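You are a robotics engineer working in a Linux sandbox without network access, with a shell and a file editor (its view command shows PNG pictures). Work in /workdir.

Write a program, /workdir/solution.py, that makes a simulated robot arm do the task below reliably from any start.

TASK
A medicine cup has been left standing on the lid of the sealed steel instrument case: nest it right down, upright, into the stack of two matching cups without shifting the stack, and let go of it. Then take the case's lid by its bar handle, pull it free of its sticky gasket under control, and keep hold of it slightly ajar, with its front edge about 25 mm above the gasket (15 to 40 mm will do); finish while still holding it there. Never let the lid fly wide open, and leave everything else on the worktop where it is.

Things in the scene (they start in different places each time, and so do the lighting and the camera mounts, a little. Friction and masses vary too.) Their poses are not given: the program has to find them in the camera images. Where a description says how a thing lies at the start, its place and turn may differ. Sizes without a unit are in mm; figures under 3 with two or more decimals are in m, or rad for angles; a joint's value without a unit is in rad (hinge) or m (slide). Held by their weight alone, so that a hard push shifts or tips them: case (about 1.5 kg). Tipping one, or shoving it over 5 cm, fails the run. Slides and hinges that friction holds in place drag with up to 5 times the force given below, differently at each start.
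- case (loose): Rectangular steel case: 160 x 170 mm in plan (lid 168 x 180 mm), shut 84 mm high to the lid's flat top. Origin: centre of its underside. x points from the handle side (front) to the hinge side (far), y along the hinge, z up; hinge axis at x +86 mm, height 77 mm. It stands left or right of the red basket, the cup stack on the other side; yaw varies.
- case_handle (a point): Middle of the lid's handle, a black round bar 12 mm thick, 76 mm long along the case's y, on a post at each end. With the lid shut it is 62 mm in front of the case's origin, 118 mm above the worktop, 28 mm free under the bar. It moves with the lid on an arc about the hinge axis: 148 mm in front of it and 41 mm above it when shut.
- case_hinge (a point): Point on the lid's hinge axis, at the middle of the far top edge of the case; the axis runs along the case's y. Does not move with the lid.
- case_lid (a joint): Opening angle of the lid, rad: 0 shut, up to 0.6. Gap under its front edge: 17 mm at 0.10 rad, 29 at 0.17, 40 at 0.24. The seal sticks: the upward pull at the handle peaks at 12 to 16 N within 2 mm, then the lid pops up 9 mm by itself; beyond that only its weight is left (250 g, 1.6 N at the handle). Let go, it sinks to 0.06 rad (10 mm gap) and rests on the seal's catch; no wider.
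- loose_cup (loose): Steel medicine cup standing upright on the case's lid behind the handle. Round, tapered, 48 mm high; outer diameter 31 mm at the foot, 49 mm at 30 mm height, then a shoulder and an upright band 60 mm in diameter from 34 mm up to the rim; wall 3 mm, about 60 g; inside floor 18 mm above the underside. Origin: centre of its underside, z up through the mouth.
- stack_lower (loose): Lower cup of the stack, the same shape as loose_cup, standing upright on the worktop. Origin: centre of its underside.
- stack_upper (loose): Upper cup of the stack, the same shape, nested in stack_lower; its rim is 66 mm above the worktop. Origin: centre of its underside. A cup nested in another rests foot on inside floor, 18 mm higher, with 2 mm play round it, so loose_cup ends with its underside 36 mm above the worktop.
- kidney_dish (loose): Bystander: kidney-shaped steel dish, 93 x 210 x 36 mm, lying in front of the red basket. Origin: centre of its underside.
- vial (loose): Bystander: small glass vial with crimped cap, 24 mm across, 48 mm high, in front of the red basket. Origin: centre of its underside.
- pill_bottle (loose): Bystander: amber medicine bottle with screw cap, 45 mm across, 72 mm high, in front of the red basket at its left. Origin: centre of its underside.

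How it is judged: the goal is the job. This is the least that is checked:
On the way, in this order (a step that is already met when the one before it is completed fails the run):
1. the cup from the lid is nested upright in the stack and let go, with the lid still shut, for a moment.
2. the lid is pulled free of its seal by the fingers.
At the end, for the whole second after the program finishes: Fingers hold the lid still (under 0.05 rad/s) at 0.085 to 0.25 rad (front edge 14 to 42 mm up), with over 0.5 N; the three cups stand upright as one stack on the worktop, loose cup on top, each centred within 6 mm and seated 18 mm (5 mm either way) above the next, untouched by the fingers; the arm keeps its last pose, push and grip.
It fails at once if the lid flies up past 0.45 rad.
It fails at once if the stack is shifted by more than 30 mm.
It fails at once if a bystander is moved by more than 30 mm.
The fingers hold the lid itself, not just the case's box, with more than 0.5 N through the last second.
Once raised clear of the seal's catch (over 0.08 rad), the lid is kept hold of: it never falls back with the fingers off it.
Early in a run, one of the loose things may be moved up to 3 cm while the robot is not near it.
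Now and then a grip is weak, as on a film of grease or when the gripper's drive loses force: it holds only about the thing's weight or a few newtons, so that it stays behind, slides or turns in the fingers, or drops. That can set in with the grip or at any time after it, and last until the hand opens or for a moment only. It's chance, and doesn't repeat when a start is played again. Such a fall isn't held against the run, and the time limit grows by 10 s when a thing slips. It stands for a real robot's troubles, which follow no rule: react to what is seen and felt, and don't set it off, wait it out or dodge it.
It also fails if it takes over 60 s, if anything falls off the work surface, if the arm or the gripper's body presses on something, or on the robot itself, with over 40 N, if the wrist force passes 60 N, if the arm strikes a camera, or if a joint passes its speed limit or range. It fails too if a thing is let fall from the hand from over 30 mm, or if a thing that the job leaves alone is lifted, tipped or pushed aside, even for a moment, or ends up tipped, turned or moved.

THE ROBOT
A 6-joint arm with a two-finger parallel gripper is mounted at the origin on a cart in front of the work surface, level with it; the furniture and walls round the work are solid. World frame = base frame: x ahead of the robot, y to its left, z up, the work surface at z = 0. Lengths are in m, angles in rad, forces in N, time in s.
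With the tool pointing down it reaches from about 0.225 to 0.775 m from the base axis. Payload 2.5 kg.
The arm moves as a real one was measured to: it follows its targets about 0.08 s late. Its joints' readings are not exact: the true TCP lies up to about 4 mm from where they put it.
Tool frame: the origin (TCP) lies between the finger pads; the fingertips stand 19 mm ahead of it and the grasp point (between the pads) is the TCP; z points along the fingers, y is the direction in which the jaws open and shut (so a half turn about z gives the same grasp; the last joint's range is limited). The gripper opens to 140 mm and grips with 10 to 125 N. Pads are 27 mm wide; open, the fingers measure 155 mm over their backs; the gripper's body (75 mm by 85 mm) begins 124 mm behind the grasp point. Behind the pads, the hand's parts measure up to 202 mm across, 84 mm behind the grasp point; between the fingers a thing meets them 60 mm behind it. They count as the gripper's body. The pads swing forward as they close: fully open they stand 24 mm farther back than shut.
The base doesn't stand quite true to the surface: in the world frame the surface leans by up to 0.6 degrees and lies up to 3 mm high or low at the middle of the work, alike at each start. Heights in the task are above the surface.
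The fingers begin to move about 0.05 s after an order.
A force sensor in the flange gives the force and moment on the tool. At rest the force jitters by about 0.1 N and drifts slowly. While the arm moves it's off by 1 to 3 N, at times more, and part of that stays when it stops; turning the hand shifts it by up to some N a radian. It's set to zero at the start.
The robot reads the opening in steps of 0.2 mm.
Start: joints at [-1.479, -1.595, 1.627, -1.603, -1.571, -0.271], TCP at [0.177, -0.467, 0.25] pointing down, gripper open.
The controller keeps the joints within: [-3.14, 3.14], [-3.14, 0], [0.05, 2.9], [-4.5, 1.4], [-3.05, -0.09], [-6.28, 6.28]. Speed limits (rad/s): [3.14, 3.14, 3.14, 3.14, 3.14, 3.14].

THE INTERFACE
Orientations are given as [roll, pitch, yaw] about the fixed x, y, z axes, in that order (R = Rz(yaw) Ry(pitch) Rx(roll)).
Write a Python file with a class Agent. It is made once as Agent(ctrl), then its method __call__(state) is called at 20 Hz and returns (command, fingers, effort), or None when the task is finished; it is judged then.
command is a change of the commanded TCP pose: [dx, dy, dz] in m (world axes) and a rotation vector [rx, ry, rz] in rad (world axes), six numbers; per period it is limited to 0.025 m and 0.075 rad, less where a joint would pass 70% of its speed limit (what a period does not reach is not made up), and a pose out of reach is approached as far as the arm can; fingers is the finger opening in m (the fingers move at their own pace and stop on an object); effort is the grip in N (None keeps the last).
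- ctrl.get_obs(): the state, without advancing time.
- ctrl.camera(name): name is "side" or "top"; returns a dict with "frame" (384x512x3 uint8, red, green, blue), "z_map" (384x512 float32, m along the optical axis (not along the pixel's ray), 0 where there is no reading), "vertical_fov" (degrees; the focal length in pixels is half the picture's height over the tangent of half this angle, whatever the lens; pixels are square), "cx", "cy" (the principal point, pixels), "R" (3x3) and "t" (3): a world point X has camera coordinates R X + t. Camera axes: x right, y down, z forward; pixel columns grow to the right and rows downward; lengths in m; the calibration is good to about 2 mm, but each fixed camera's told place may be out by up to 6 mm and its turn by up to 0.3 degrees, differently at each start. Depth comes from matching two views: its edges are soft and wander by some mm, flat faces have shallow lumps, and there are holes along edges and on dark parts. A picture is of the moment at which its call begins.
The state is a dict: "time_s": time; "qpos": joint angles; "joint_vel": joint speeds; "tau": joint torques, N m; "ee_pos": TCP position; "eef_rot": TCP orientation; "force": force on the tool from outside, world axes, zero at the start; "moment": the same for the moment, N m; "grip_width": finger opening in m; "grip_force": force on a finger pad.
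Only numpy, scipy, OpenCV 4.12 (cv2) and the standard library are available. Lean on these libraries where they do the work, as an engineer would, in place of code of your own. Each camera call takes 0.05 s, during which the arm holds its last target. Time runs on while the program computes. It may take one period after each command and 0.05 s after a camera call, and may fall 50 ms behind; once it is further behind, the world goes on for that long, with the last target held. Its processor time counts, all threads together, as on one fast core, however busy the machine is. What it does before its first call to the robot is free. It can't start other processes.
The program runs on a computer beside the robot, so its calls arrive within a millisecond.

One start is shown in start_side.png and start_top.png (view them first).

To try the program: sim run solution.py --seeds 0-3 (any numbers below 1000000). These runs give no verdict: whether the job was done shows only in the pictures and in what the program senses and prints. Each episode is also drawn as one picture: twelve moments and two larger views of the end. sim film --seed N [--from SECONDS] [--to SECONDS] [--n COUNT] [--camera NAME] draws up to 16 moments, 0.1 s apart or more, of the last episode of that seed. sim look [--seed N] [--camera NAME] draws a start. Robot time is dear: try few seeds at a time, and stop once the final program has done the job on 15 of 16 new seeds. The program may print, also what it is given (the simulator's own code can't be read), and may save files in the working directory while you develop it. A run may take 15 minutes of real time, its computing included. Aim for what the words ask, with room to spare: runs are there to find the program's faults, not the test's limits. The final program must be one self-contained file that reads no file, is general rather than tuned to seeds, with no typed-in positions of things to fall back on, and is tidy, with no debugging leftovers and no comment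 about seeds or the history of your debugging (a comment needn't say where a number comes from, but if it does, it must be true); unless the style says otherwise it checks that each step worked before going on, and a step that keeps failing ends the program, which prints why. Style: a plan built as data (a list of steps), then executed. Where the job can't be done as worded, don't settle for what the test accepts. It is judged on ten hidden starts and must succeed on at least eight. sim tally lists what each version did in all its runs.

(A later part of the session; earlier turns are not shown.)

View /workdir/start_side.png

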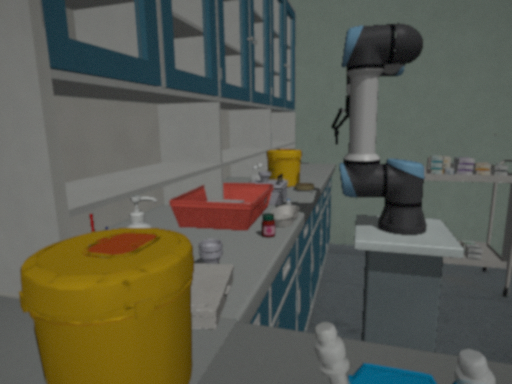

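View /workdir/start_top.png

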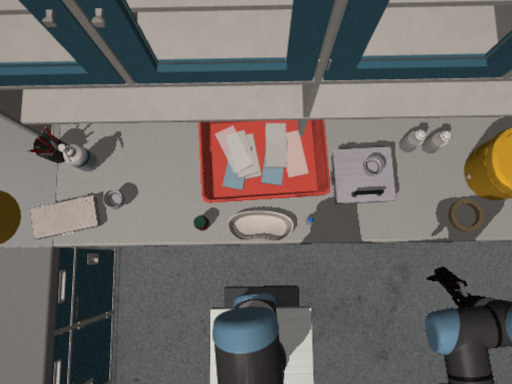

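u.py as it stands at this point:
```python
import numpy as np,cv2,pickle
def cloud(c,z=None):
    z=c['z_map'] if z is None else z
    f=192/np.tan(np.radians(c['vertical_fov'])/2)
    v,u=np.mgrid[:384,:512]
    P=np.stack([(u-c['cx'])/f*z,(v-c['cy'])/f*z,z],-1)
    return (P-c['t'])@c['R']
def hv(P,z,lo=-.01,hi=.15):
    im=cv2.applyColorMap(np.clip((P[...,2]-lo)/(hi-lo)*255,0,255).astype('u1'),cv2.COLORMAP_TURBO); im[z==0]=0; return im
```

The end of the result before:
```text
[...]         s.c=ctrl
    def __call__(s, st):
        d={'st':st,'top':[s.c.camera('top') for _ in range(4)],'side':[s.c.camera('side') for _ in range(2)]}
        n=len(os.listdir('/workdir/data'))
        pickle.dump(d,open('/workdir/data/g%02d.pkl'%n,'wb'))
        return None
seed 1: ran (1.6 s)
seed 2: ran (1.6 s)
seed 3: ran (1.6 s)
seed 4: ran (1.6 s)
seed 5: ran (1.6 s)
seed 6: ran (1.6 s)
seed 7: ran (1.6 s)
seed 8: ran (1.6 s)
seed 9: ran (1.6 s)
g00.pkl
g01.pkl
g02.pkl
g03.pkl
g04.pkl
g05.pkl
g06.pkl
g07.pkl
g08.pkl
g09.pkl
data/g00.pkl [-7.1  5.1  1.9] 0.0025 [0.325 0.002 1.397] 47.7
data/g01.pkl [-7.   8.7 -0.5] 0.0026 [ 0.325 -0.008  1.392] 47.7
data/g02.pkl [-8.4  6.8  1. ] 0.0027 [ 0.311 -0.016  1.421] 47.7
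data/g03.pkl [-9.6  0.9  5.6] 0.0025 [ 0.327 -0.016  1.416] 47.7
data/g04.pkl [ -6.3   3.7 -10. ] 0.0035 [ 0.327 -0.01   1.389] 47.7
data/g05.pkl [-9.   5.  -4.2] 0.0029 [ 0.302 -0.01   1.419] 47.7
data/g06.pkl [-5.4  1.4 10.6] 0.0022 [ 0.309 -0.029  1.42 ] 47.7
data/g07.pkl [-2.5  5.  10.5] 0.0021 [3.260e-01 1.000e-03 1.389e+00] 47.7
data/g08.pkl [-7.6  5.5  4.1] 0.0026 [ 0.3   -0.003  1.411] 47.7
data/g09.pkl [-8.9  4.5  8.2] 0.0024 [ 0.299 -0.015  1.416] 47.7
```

```bash
cd /workdir; cat > p0.py <<'E'
from u import *
import glob
from scipy import ndimage as ni
tiles=[];t2=[]
for f in sorted(glob.glob('data/g*.pkl')):
  d=pickle.load(open(f,'rb'));c=d['top'][0]
  z=np.median([k['z_map'] for k in d['top']],0);P=cloud(c,z)
  rgb=np.mean([k['frame'] for k in d['top']],0).astype('u1')
  m=(z>0)&(abs(P[...,2])<.015)&(P[...,0]>.39)&(P[...,0]<.72)&(abs(P[...,1])<.6)
  Q=P[m]
  for i in range(3):
    A=np.c_[Q[:,0],Q[:,1],np.ones(len(Q))];w=np.linalg.lstsq(A,Q[:,2])[0];r=Q[:,2]-A@w;Q=Q[abs(r)<2.5*r.std()]
  H=P[...,2]-P[...,0]*w[0]-P[...,1]*w[1]-w[2]
  red=rgb[...,0]>1.5*rgb[...,1].astype(float)
  out=[]
  for lo,hi in((.03,.075),(.097,.15)):
    m=(H>lo)&(H<hi)&(P[...,0]>.38)&(P[...,0]<.68)&(abs(P[...,1])<.58)&(abs(P[...,1])>.2)&~red
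    m=ni.binary_opening(ni.binary_fill_holes(ni.binary_closing(m))&(H>.01)&(H<hi),np.ones((9,9)))
    L,n=ni.label(m)
    for i in range(1,n+1):
      a=(L==i).sum()
      if 180<a<480:
        v,u=np.array(ni.center_of_mass(L==i)).round().astype(int); out.append((u,v)); print(f,lo,a,P[L==i].mean(0).round(3),np.percentile(H[L==i],[10,50,90]).round(3))
  for u,v in out: tiles.append(cv2.resize(rgb[v-16:v+16,u-16:u+16,::-1],None,fx=10,fy=10,interpolation=cv2.INTER_NEAREST))
while len(tiles)%6: tiles.append(tiles[0]*0)
cv2.imwrite('pics/m.png',np.vstack([np.hstack(tiles[i:i+6]) for i in range(0,len(tiles),6)]))
E
python3 p0.py
```

View /workdir/pics/m.png

```text
data/g00.pkl 0.03 294 [ 0.49  -0.298  0.044] [0.036 0.044 0.05 ]
data/g00.pkl 0.097 212 [0.623 0.545 0.127] [0.105 0.123 0.139]
data/g00.pkl 0.097 335 [0.581 0.342 0.113] [0.101 0.11  0.117]
data/g01.pkl 0.03 246 [0.573 0.252 0.045] [0.035 0.043 0.051]
data/g01.pkl 0.03 470 [0.453 0.554 0.044] [0.035 0.039 0.042]
data/g01.pkl 0.097 203 [0.615 0.551 0.128] [0.109 0.125 0.137]
data/g01.pkl 0.097 330 [ 0.482 -0.341  0.109] [0.104 0.112 0.119]
data/g02.pkl 0.03 275 [ 0.601 -0.336  0.043] [0.035 0.046 0.052]
data/g02.pkl 0.097 198 [0.626 0.548 0.129] [0.107 0.127 0.14 ]
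data/g02.pkl 0.097 298 [0.489 0.325 0.114] [0.102 0.111 0.118]
data/g03.pkl 0.03 262 [0.532 0.25  0.047] [0.034 0.042 0.049]
data/g03.pkl 0.097 188 [0.616 0.538 0.129] [0.107 0.125 0.139]
data/g03.pkl 0.097 317 [ 0.526 -0.373  0.115] [0.101 0.11  0.118]
data/g04.pkl 0.03 266 [ 0.599 -0.363  0.032] [0.036 0.044 0.051]
data/g04.pkl 0.097 231 [0.618 0.547 0.116] [0.107 0.127 0.137]
data/g04.pkl 0.097 328 [0.538 0.368 0.102] [0.103 0.111 0.118]
data/g05.pkl 0.03 264 [0.493 0.439 0.04 ] [0.034 0.042 0.049]
data/g05.pkl 0.097 206 [0.619 0.544 0.121] [0.107 0.125 0.137]
data/g05.pkl 0.097 329 [ 0.497 -0.341  0.105] [0.102 0.11  0.118]
data/g06.pkl 0.097 229 [0.616 0.539 0.135] [0.108 0.125 0.138]
data/g06.pkl 0.097 354 [0.492 0.335 0.121] [0.102 0.11  0.117]
data/g07.pkl 0.03 289 [0.448 0.236 0.054] [0.035 0.043 0.049]
data/g07.pkl 0.097 204 [0.616 0.543 0.136] [0.105 0.123 0.138]
data/g07.pkl 0.097 330 [ 0.526 -0.348  0.118] [0.101 0.109 0.117]
data/g08.pkl 0.03 253 [ 0.496 -0.336  0.047] [0.038 0.045 0.052]
data/g08.pkl 0.097 222 [0.619 0.541 0.131] [0.107 0.126 0.139]
data/g08.pkl 0.097 321 [0.462 0.362 0.115] [0.1   0.109 0.117]
data/g09.pkl 0.03 264 [0.575 0.397 0.051] [0.033 0.042 0.048]
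data/g09.pkl 0.097 323 [ 0.487 -0.362  0.116] [0.102 0.109 0.116]
```

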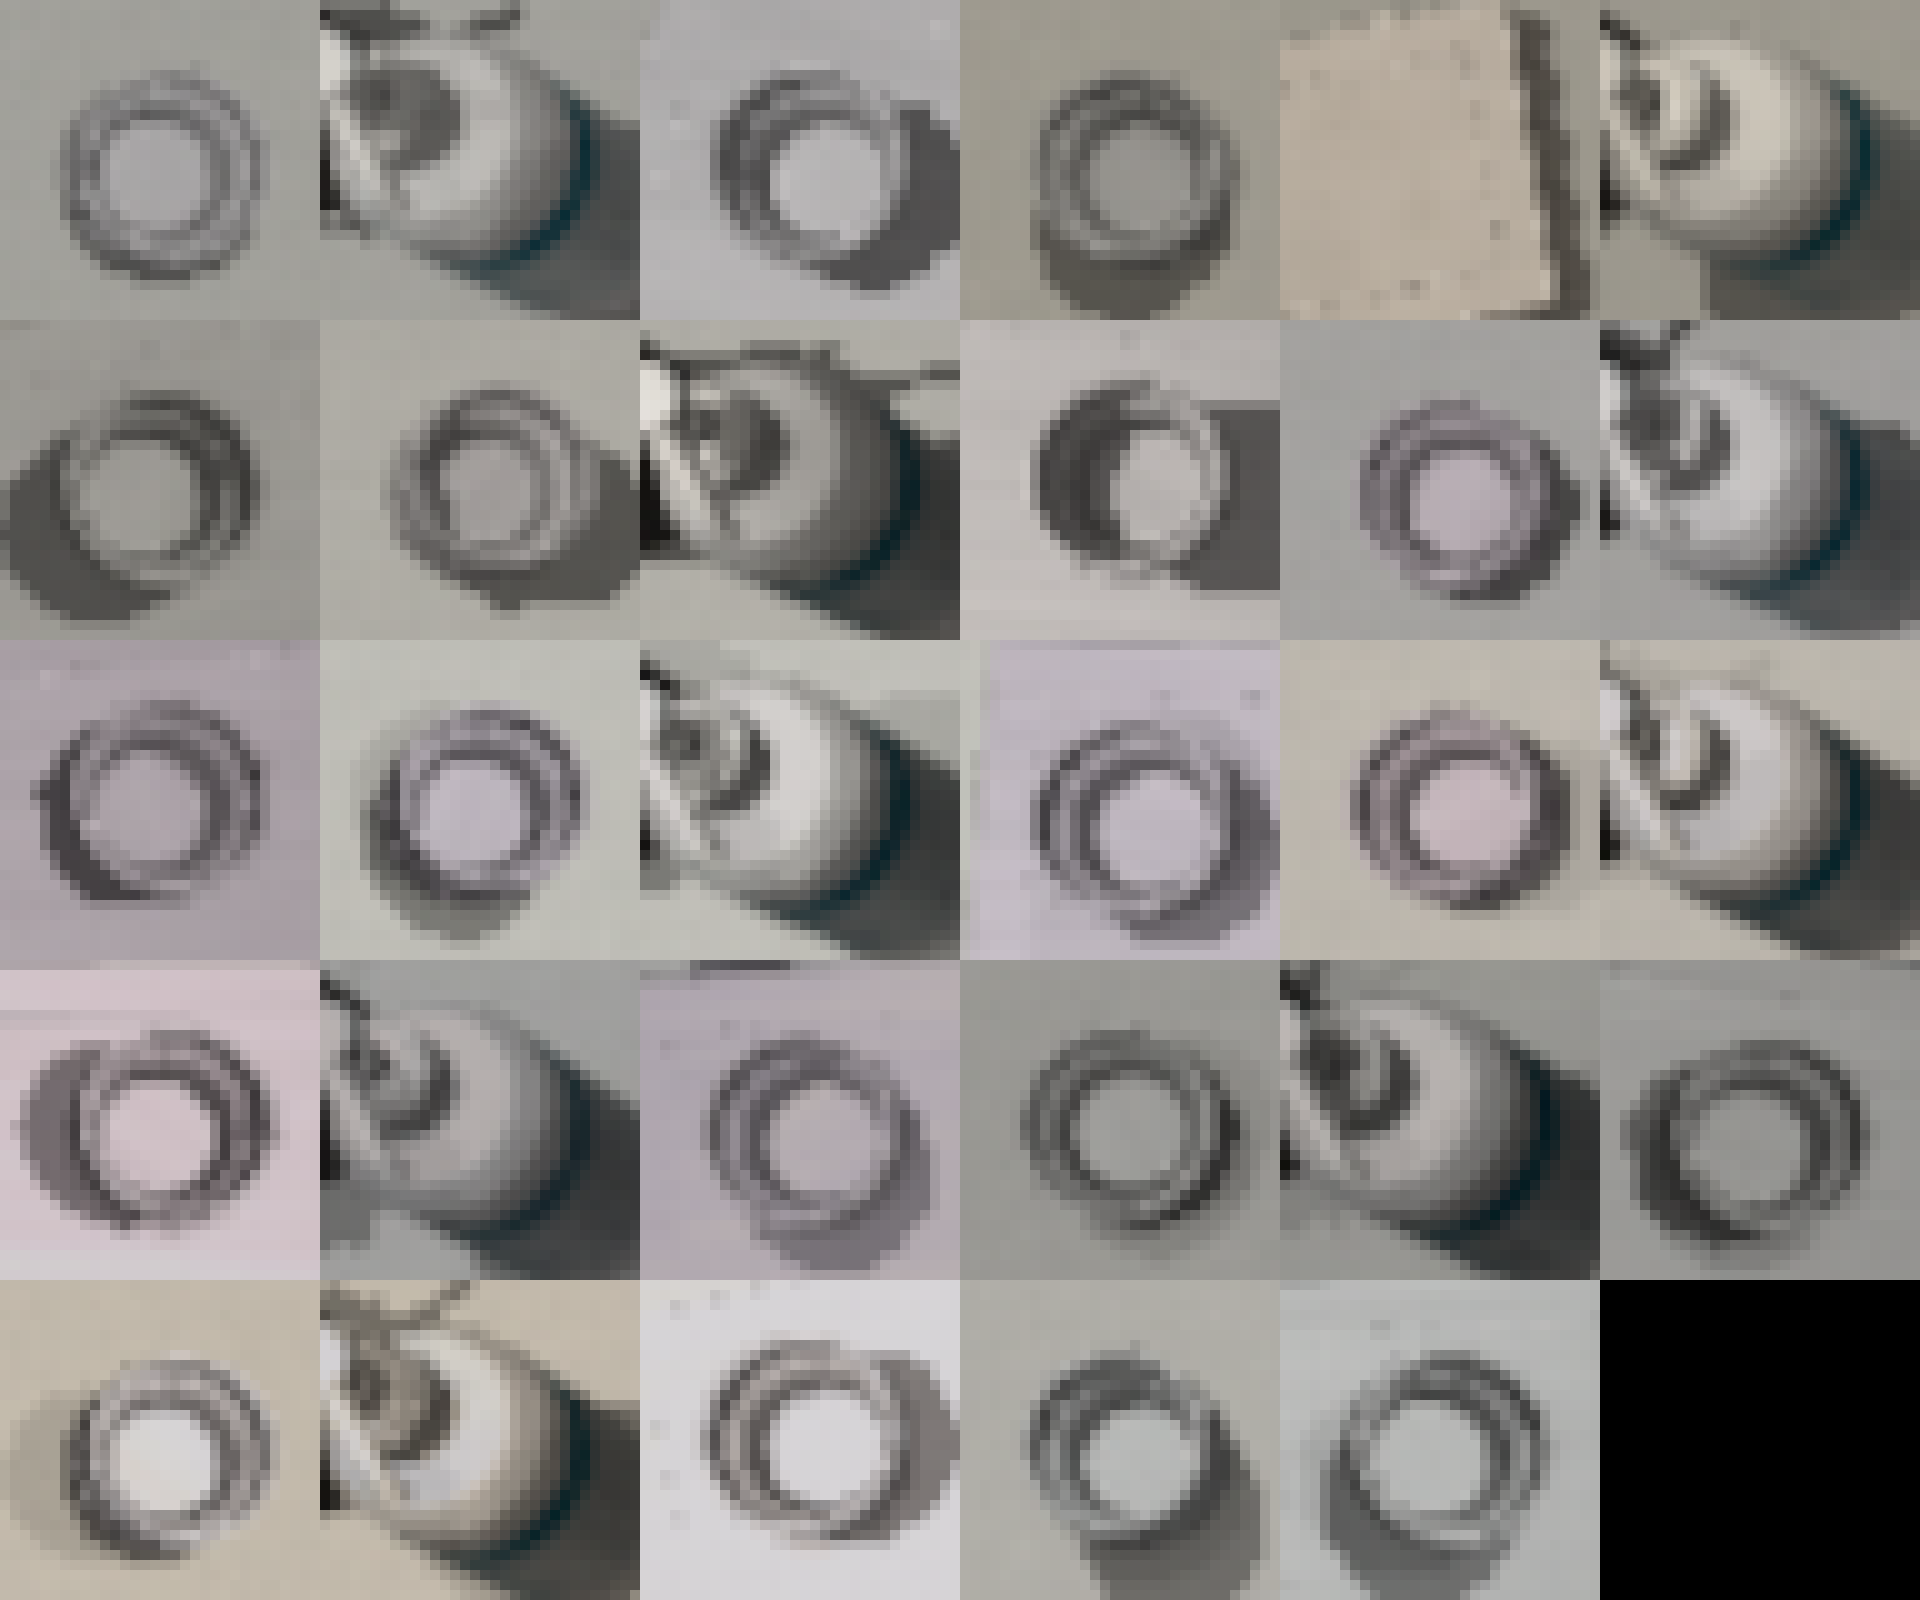

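```bash
cd /workdir; cat > ex1.py <<'E'
import numpy as np, pickle
from scipy.spatial.transform import Rotation as Rot
def down(yaw,lean=0): return Rot.from_euler('y',-lean)*Rot.from_euler('xyz',[np.pi,0,yaw])
class Agent:
    def __init__(s, ctrl):
        s.c=ctrl; s.g=None; s.log=[]; s.shots=[]; s.w=.14; s.f=40
    def __call__(s, st):
        s.st=st
        if s.g is None:
            s.p=st['ee_pos'].copy(); s.R=Rot.from_euler('xyz',st['eef_rot']); s.g=s.run()
        s.log.append(dict(st,cmd=s.p.copy()))
        c=next(s.g,None)
        if c is None:
            pickle.dump((s.log,s.shots),open('/workdir/data/ex1.pkl','wb')); return None
        return c,s.w,s.f
    def to(s,p,R):
        c=np.r_[p-s.p,(R*s.R.inv()).as_rotvec()]; s.p=np.array(p); s.R=R; return c
    def move(s,p,R=None,v=.4):
        R=s.R if R is None else R
        p0,R0=s.p,s.R; rv=(R*R0.inv()).as_rotvec(); p=np.array(p)
        n=int(max(np.linalg.norm(p-p0)/v*1.57,np.linalg.norm(rv)/1.3*1.57,.3)/.05)+1
        for i in range(1,n+1):
            a=.5-.5*np.cos(np.pi*i/n); yield s.to(p0+a*(p-p0),Rot.from_rotvec(a*rv)*R0)
        yield from s.wait(6)
    def wait(s,n):
        for i in range(n): yield np.zeros(6)
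    def shot(s,name):
        s.shots.append((name,s.st,[s.c.camera('top') for _ in range(2)],s.c.camera('side')))
        print(name,round(s.st['time_s'],2),((s.st['ee_pos']-s.p)*1000).round(2),s.st['qpos'].round(2),s.st['force'].round(2))
    def run(s):
        s.shot('start')
        yield from s.move([.49,-.3,.22],down(-np.pi/2))
        yield from s.move([.49,-.3,.13]); s.shot('Rvx')
        yield from s.move([.49,-.3,.14],down(0)); s.shot('Rvy')
        s.w=0
        yield from s.move([.49,-.36,.13],down(0,.5)); s.shot('R30')
        yield from s.move([.49,-.36,.13],down(0,.8)); s.shot('R45')
        s.w=.06
        yield from s.move([.49,-.36,.13],down(0,.8));yield from s.wait(10); s.shot('R45o')
        s.w=0
        yield from s.move([.52,-.3,.24],down(0,.5))
        yield from s.move([.55,.35,.24],down(0,.5))
        yield from s.move([.55,.37,.18],down(0,.5)); s.shot('L30')
        yield from s.move([.55,.37,.18],down(0,.8)); s.shot('L45')
        s.w=.14
        yield from s.move([.55,.37,.18],down(0)); yield from s.wait(10); s.shot('Lvy')
        yield from s.move([.55,.37,.18],down(-np.pi/2)); s.shot('Lvx')
E
sim run ex1.py --seeds 0
python3 -c "
from u import *
log,sh=pickle.load(open('data/ex1.pkl','rb'))
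T=[]
for n,st,top,side in sh[1:]:
  c=top[0];f=192/np.tan(np.radians(c['vertical_fov'])/2);q=c['R']@st['ee_pos']+c['t'];u,v=q[:2]/q[2]*f+[c['cx'],c['cy']]
  U,V=int(u),int(v);im=cv2.resize(c['frame'][V-40:V+60,U-50:U+50,::-1],None,fx=6,fy=6,interpolation=cv2.INTER_NEAREST)
  cv2.circle(im,(int((u-U+50.5)*6),int((v-V+40.5)*6)),3,(0,255,0),-1);cv2.putText(im,n,(5,25),0,1,(0,0,255),2);T.append(im)
cv2.imwrite('pics/m.png',np.vstack([np.hstack(T[i:i+3]) for i in (0,3,6)]))
"
```

View /workdir/pics/m.png

```text
seed 0: ran (19.2 s)
  peaks (forces smoothed over 0.04 s; joint_speed as a share of its limit): {'wrist_N': 3.26, 'joint_speed': 0.6}
  printed:
    start 0.0 [0. 0. 0.] [-1.48 -1.59  1.63 -1.6  -1.57 -0.27] [0. 0. 0.]
    Rvx 2.55 [-0.01  0.   -0.03] [-0.78 -1.36  1.69 -1.89 -1.57  0.79] [ 2.63 -1.11 -0.67]
    Rvy 4.9 [ 0.  0. -0.] [-0.78 -1.37  1.67 -1.87 -1.57 -0.78] [-9.15 -3.59 -0.5 ]
    R30 6.0 [-0.03 -0.03 -0.01] [-1.1  -1.49  2.01 -2.34 -1.13 -1.04] [-7.16 -3.28 -3.5 ]
    R45 6.85 [-0.04 -0.04 -0.02] [-1.26 -1.49  2.22 -2.6  -0.82 -1.14] [-6.1  -3.27 -5.17]
    R45o 8.1 [-0.    0.   -0.01] [-1.26 -1.49  2.22 -2.6  -0.82 -1.14] [-6.13 -2.81 -5.16]
    L30 12.6 [-0.01  0.01 -0.06] [ 0.5  -1.39  1.81 -2.44 -1.8   0.45] [-7.14 -3.77 -3.23]
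    L45 13.45 [-0.03  0.03 -0.04] [ 0.58 -1.38  2.03 -2.94 -1.98  0.43] [-7.08 -3.83 -4.83]
    Lvy 15.4 [ 0. -0. -0.] [ 0.39 -1.18  1.32 -1.7  -1.57  0.39] [-8.86 -3.71 -0.58]
    Lvx 17.75 [ 0. -0. -0.] [ 0.39 -1.18  1.32 -1.7  -1.57  1.96] [ 2.2  -1.79 -0.88]
seed 0 drawn, picture: /workdir/pics/film_11_0.png
1 run
```

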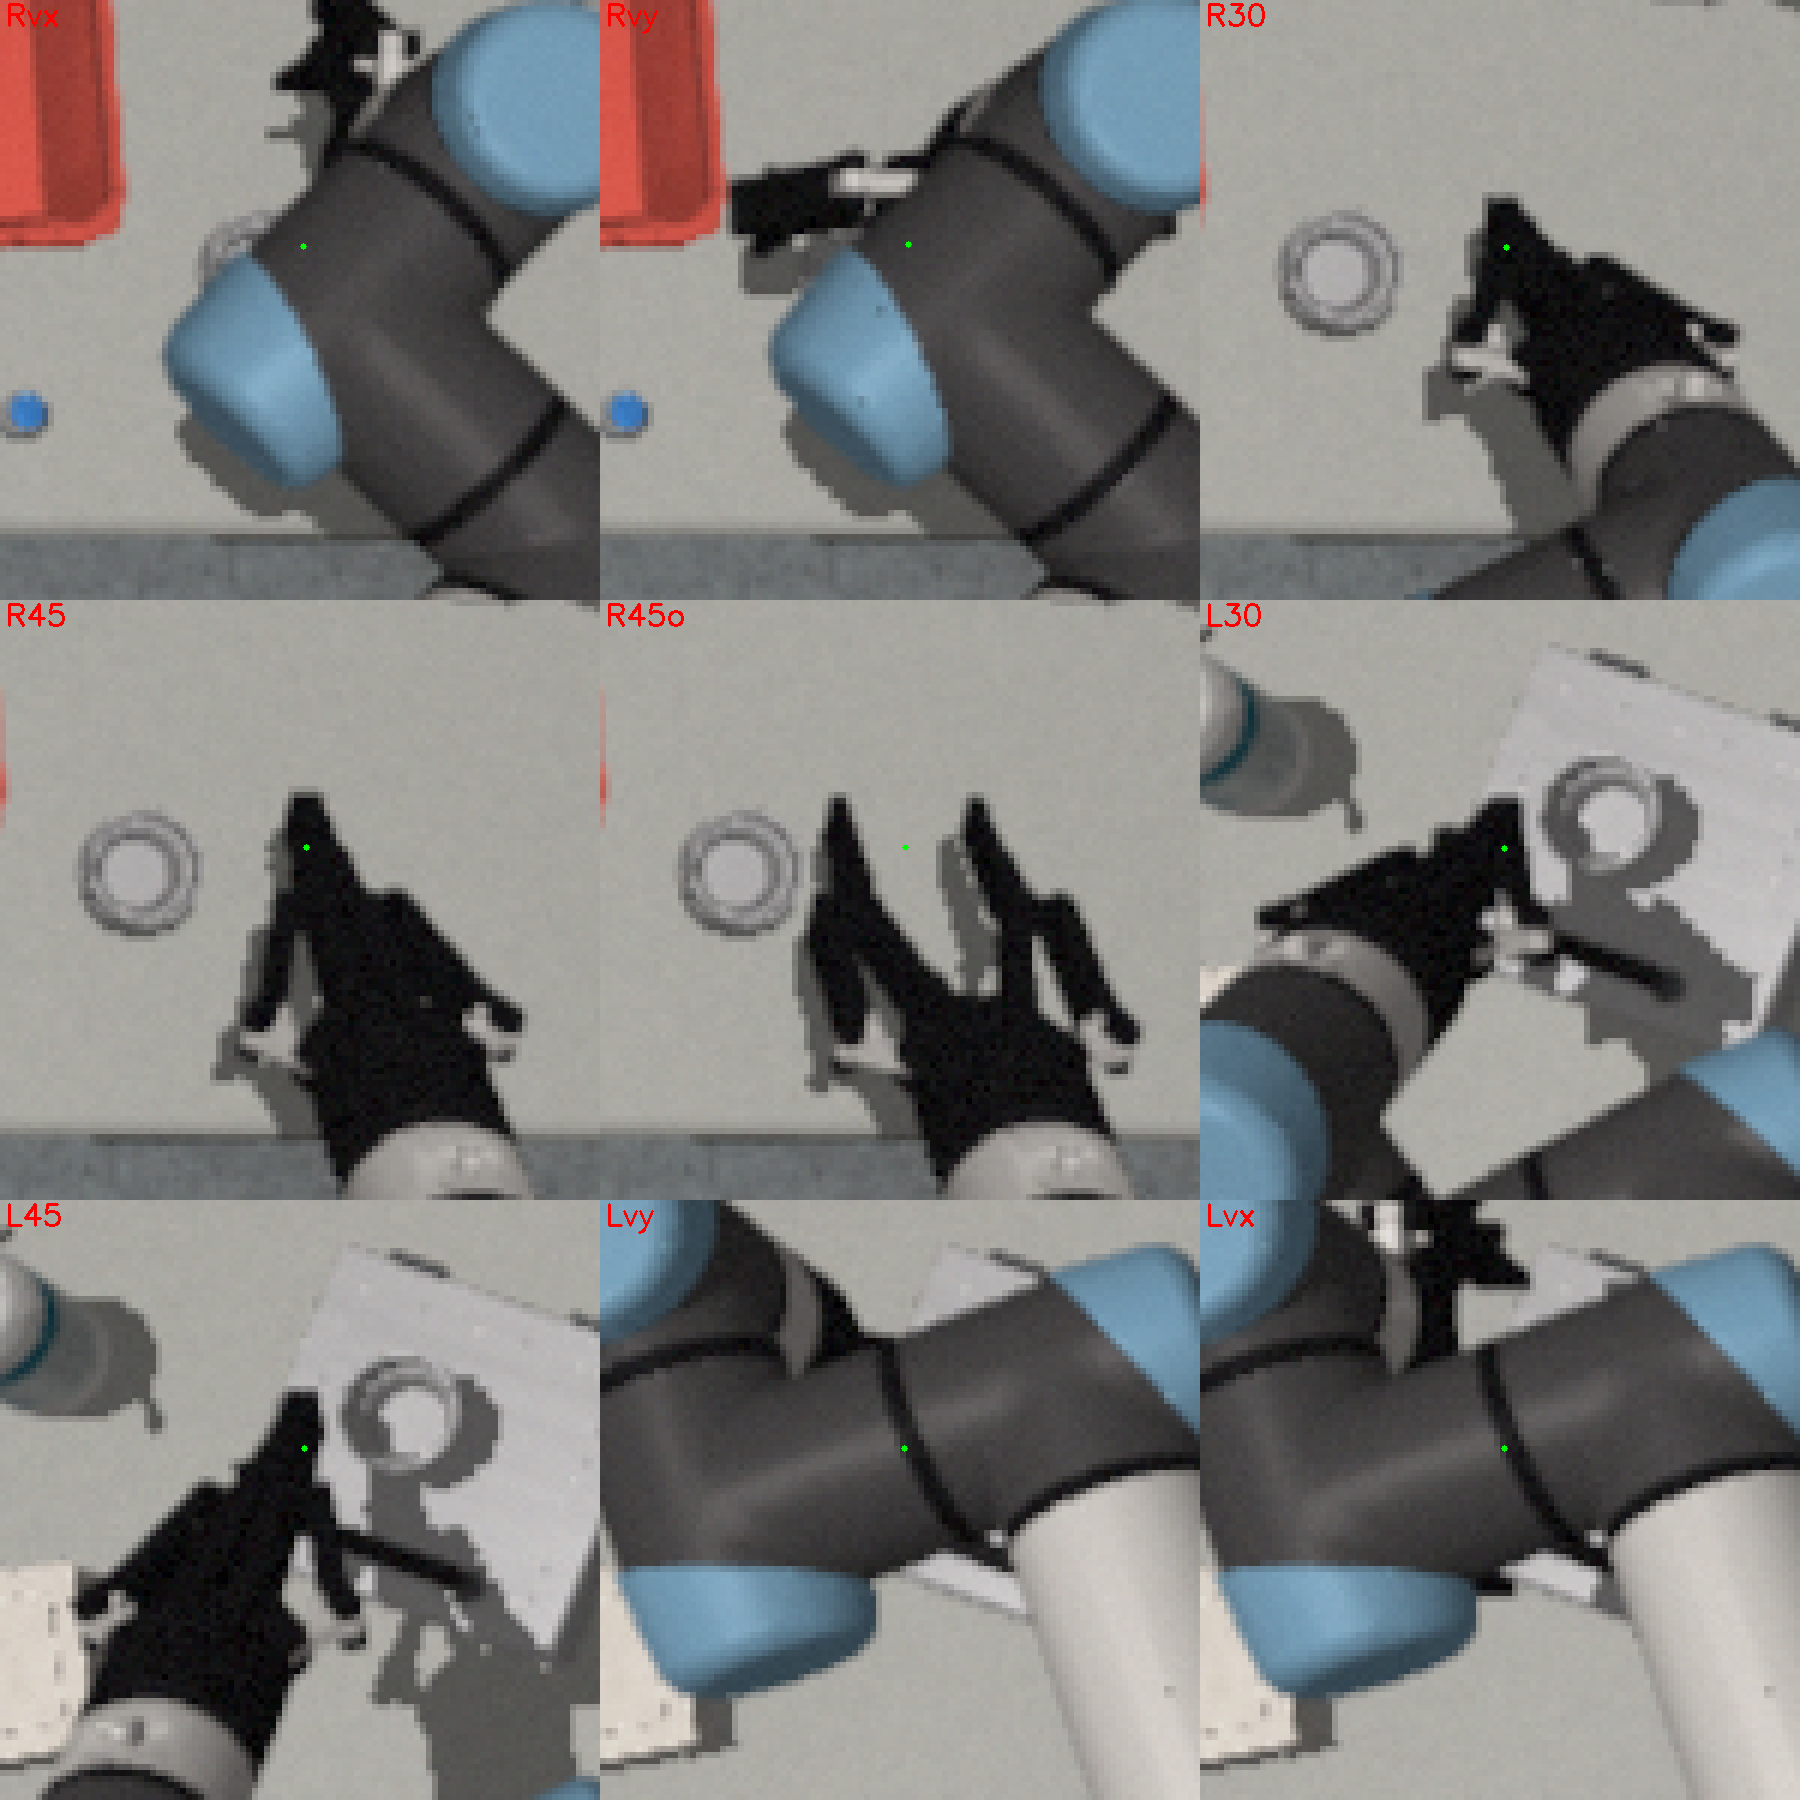

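```bash
cd /workdir; python3 -c "
from u import *
log,sh=pickle.load(open('data/ex1.pkl','rb'))
np.set_printoptions(precision=2,suppress=True,linewidth=200)
for s in log[28:56]: print(round(s['time_s'],2),s['ee_pos']*1000,(s['cmd']-s['ee_pos'])*1000,s['force'])
print([ (round(s['time_s'],2),round(s['grip_width'],4)) for s in log[90:125]])
"
cat > p1.py <<'E'
from u import *
import glob,time
from scipy import ndimage as ni
T=[]
for f in sorted(glob.glob('data/g*.pkl')):
  d=pickle.load(open(f,'rb'));c=d['top'][0]
  rgb=np.mean([k['frame'] for k in d['top']],0).astype('u1')
  z=np.median([k['z_map'] for k in d['top']],0);P=cloud(c,z)
  m=(P[...,2]>.06)&(P[...,2]<.15)&(P[...,0]<.7)&(P[...,0]>.3)
  m=ni.binary_opening(ni.binary_closing(m,iterations=2),np.ones((35,35)))
  v,u=np.array(ni.center_of_mass(m)).round().astype(int)
  print(f,P[m].mean(0),np.sort(rgb[v-10:v+35,u-25:u+25].mean(-1).ravel())[[10,50,90,130,200]].round())
  T.append(cv2.resize(rgb[v-40:v+40,u-40:u+40,::-1],None,fx=6,fy=6,interpolation=cv2.INTER_NEAREST))
T+=[T[0]*0]*2
cv2.imwrite('pics/m.png',np.vstack([np.hstack(T[i:i+4]) for i in (0,4,8)]))
E
python3 p1.py
```

View /workdir/pics/m.png

```text
1.55 [ 487.45 -301.25  220.21] [ 2.55  1.25 -0.21] [ 3.29 -0.17 -0.21]
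1.6 [ 489.31 -300.25  220.  ] [0.69 0.25 0.  ] [ 3.14  0.2  -0.54]
1.65 [ 489.91 -299.94  219.92] [ 0.09 -0.06  0.08] [ 3.19 -0.31 -0.2 ]
1.7 [ 490.03 -299.92  219.93] [-0.03 -0.08  0.07] [ 2.87 -0.83 -0.51]
1.75 [ 490.03 -299.94  219.96] [-0.03 -0.06  0.04] [ 3.18 -0.6  -0.7 ]
1.8 [ 490.02 -299.97  219.98] [-0.02 -0.03  0.02] [ 2.89 -0.71 -0.49]
1.85 [ 490.01 -299.98  219.99] [-0.01 -0.02  0.01] [ 3.06 -0.33 -0.6 ]
1.9 [ 490.07 -300.06  219.71] [-0.07  0.06 -3.14] [ 3.14 -0.67  0.81]
1.95 [ 490.25 -300.24  217.2 ] [ -0.25   0.24 -10.38] [ 3.77 -0.45  2.55]
2.0 [ 490.49 -300.47  210.07] [ -0.49   0.47 -17.84] [ 2.54 -1.    3.06]
2.05 [ 490.57 -300.54  197.73] [ -0.57   0.54 -22.73] [ 4.14 -0.97  2.28]
2.1 [ 490.49 -300.45  181.94] [ -0.49   0.45 -24.16] [ 2.22 -0.95  1.43]
2.15 [ 490.28 -300.26  165.05] [ -0.28   0.26 -21.87] [ 1.87  0.05 -1.43]
2.2 [ 489.98 -299.98  149.65] [  0.02  -0.02 -16.22] [ 1.12 -0.94 -2.13]
2.25 [ 489.66 -299.68  138.07] [ 0.34 -0.32 -8.07] [ 2.68 -0.92 -2.55]
2.3 [ 489.49 -299.53  131.88] [ 0.51 -0.47 -1.88] [ 2.18  0.15 -2.27]
2.35 [ 489.64 -299.67  129.98] [ 0.36 -0.33  0.02] [ 2.87 -1.19 -1.14]
2.4 [ 489.83 -299.84  129.76] [ 0.17 -0.16  0.24] [ 2.59 -0.77 -0.71]
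2.45 [ 489.94 -299.94  129.85] [ 0.06 -0.06  0.15] [ 2.47 -0.71 -0.51]
2.5 [ 489.98 -299.98  129.93] [ 0.02 -0.02  0.07] [ 2.5  -1.03 -0.25]
2.55 [ 489.99 -300.    129.97] [ 0.01 -0.    0.03] [ 2.63 -1.11 -0.67]
2.75 [ 490. -300.  130.] [0.   0.   0.02] [ 2.45 -0.95 -0.49]
2.8 [ 490.   -300.    130.01] [0.   0.   0.06] [ 2.98 -1.02 -0.62]
2.85 [ 490.   -299.99  130.06] [-0.   -0.01  0.1 ] [ 2.48 -1.45 -0.22]
2.9 [ 489.99 -300.    130.12] [ 0.01 -0.    0.15] [ 3.   -1.2  -0.14]
2.95 [ 490.   -300.    130.23] [ 0.  -0.   0.2] [ 2.88 -0.56  0.27]
3.0 [ 489.99 -300.    130.36] [ 0.01 -0.    0.24] [ 2.13 -1.39 -0.15]
3.05 [ 489.99 -300.    130.53] [ 0.01 -0.    0.28] [ 2.66 -0.82 -0.03]
[(4.8, 0.1401), (4.85, 0.1401), (4.9, 0.1401), (5.1, 0.1401), (5.15, 0.1302), (5.2, 0.1178), (5.25, 0.1051), (5.3, 0.0927), (5.35, 0.0803), (5.4, 0.0676), (5.45, 0.0552), (5.5, 0.0426), (5.55, 0.0301), (5.6, 0.0177), (5.65, 0.0051), (5.7, 0.0002), (5.75, 0.0), (5.8, 0.0), (5.85, 0.0), (5.9, 0.0), (5.95, 0.0), (6.0, 0.0), (6.2, 0.0), (6.25, 0.0), (6.3, 0.0), (6.35, 0.0), (6.4, 0.0), (6.45, 0.0), (6.5, 0.0), (6.55, 0.0), (6.6, 0.0), (6.65, 0.0), (6.7, 0.0), (6.75, 0.0), (6.8, 0.0)]
data/g00.pkl [0.56572719 0.31942559 0.10548723] [25. 30. 53. 71. 79.]
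data/g01.pkl [ 0.45568997 -0.32249552  0.09278284] [18. 24. 37. 55. 70.]
data/g02.pkl [0.4692143  0.32090711 0.10350434] [23. 35. 50. 68. 81.]
data/g03.pkl [ 0.50597028 -0.3782211   0.09643237] [26. 35. 45. 67. 92.]
data/g04.pkl [0.50384012 0.32761738 0.08898411] [ 25.  32.  45.  76. 104.]
data/g05.pkl [ 0.46464794 -0.35668051  0.08714409] [ 22.  32.  42.  89. 121.]
data/g06.pkl [0.46515895 0.30665598 0.10002855] [ 42.  47.  57.  84. 101.]
data/g07.pkl [ 0.50526218 -0.33500171  0.10129624] [16. 26. 32. 46. 55.]
data/g08.pkl [0.45703192 0.33654695 0.10038784] [22. 37. 47. 77. 91.]
data/g09.pkl [ 0.46070767 -0.38012722  0.10444708] [20. 29. 42. 75. 88.]
```

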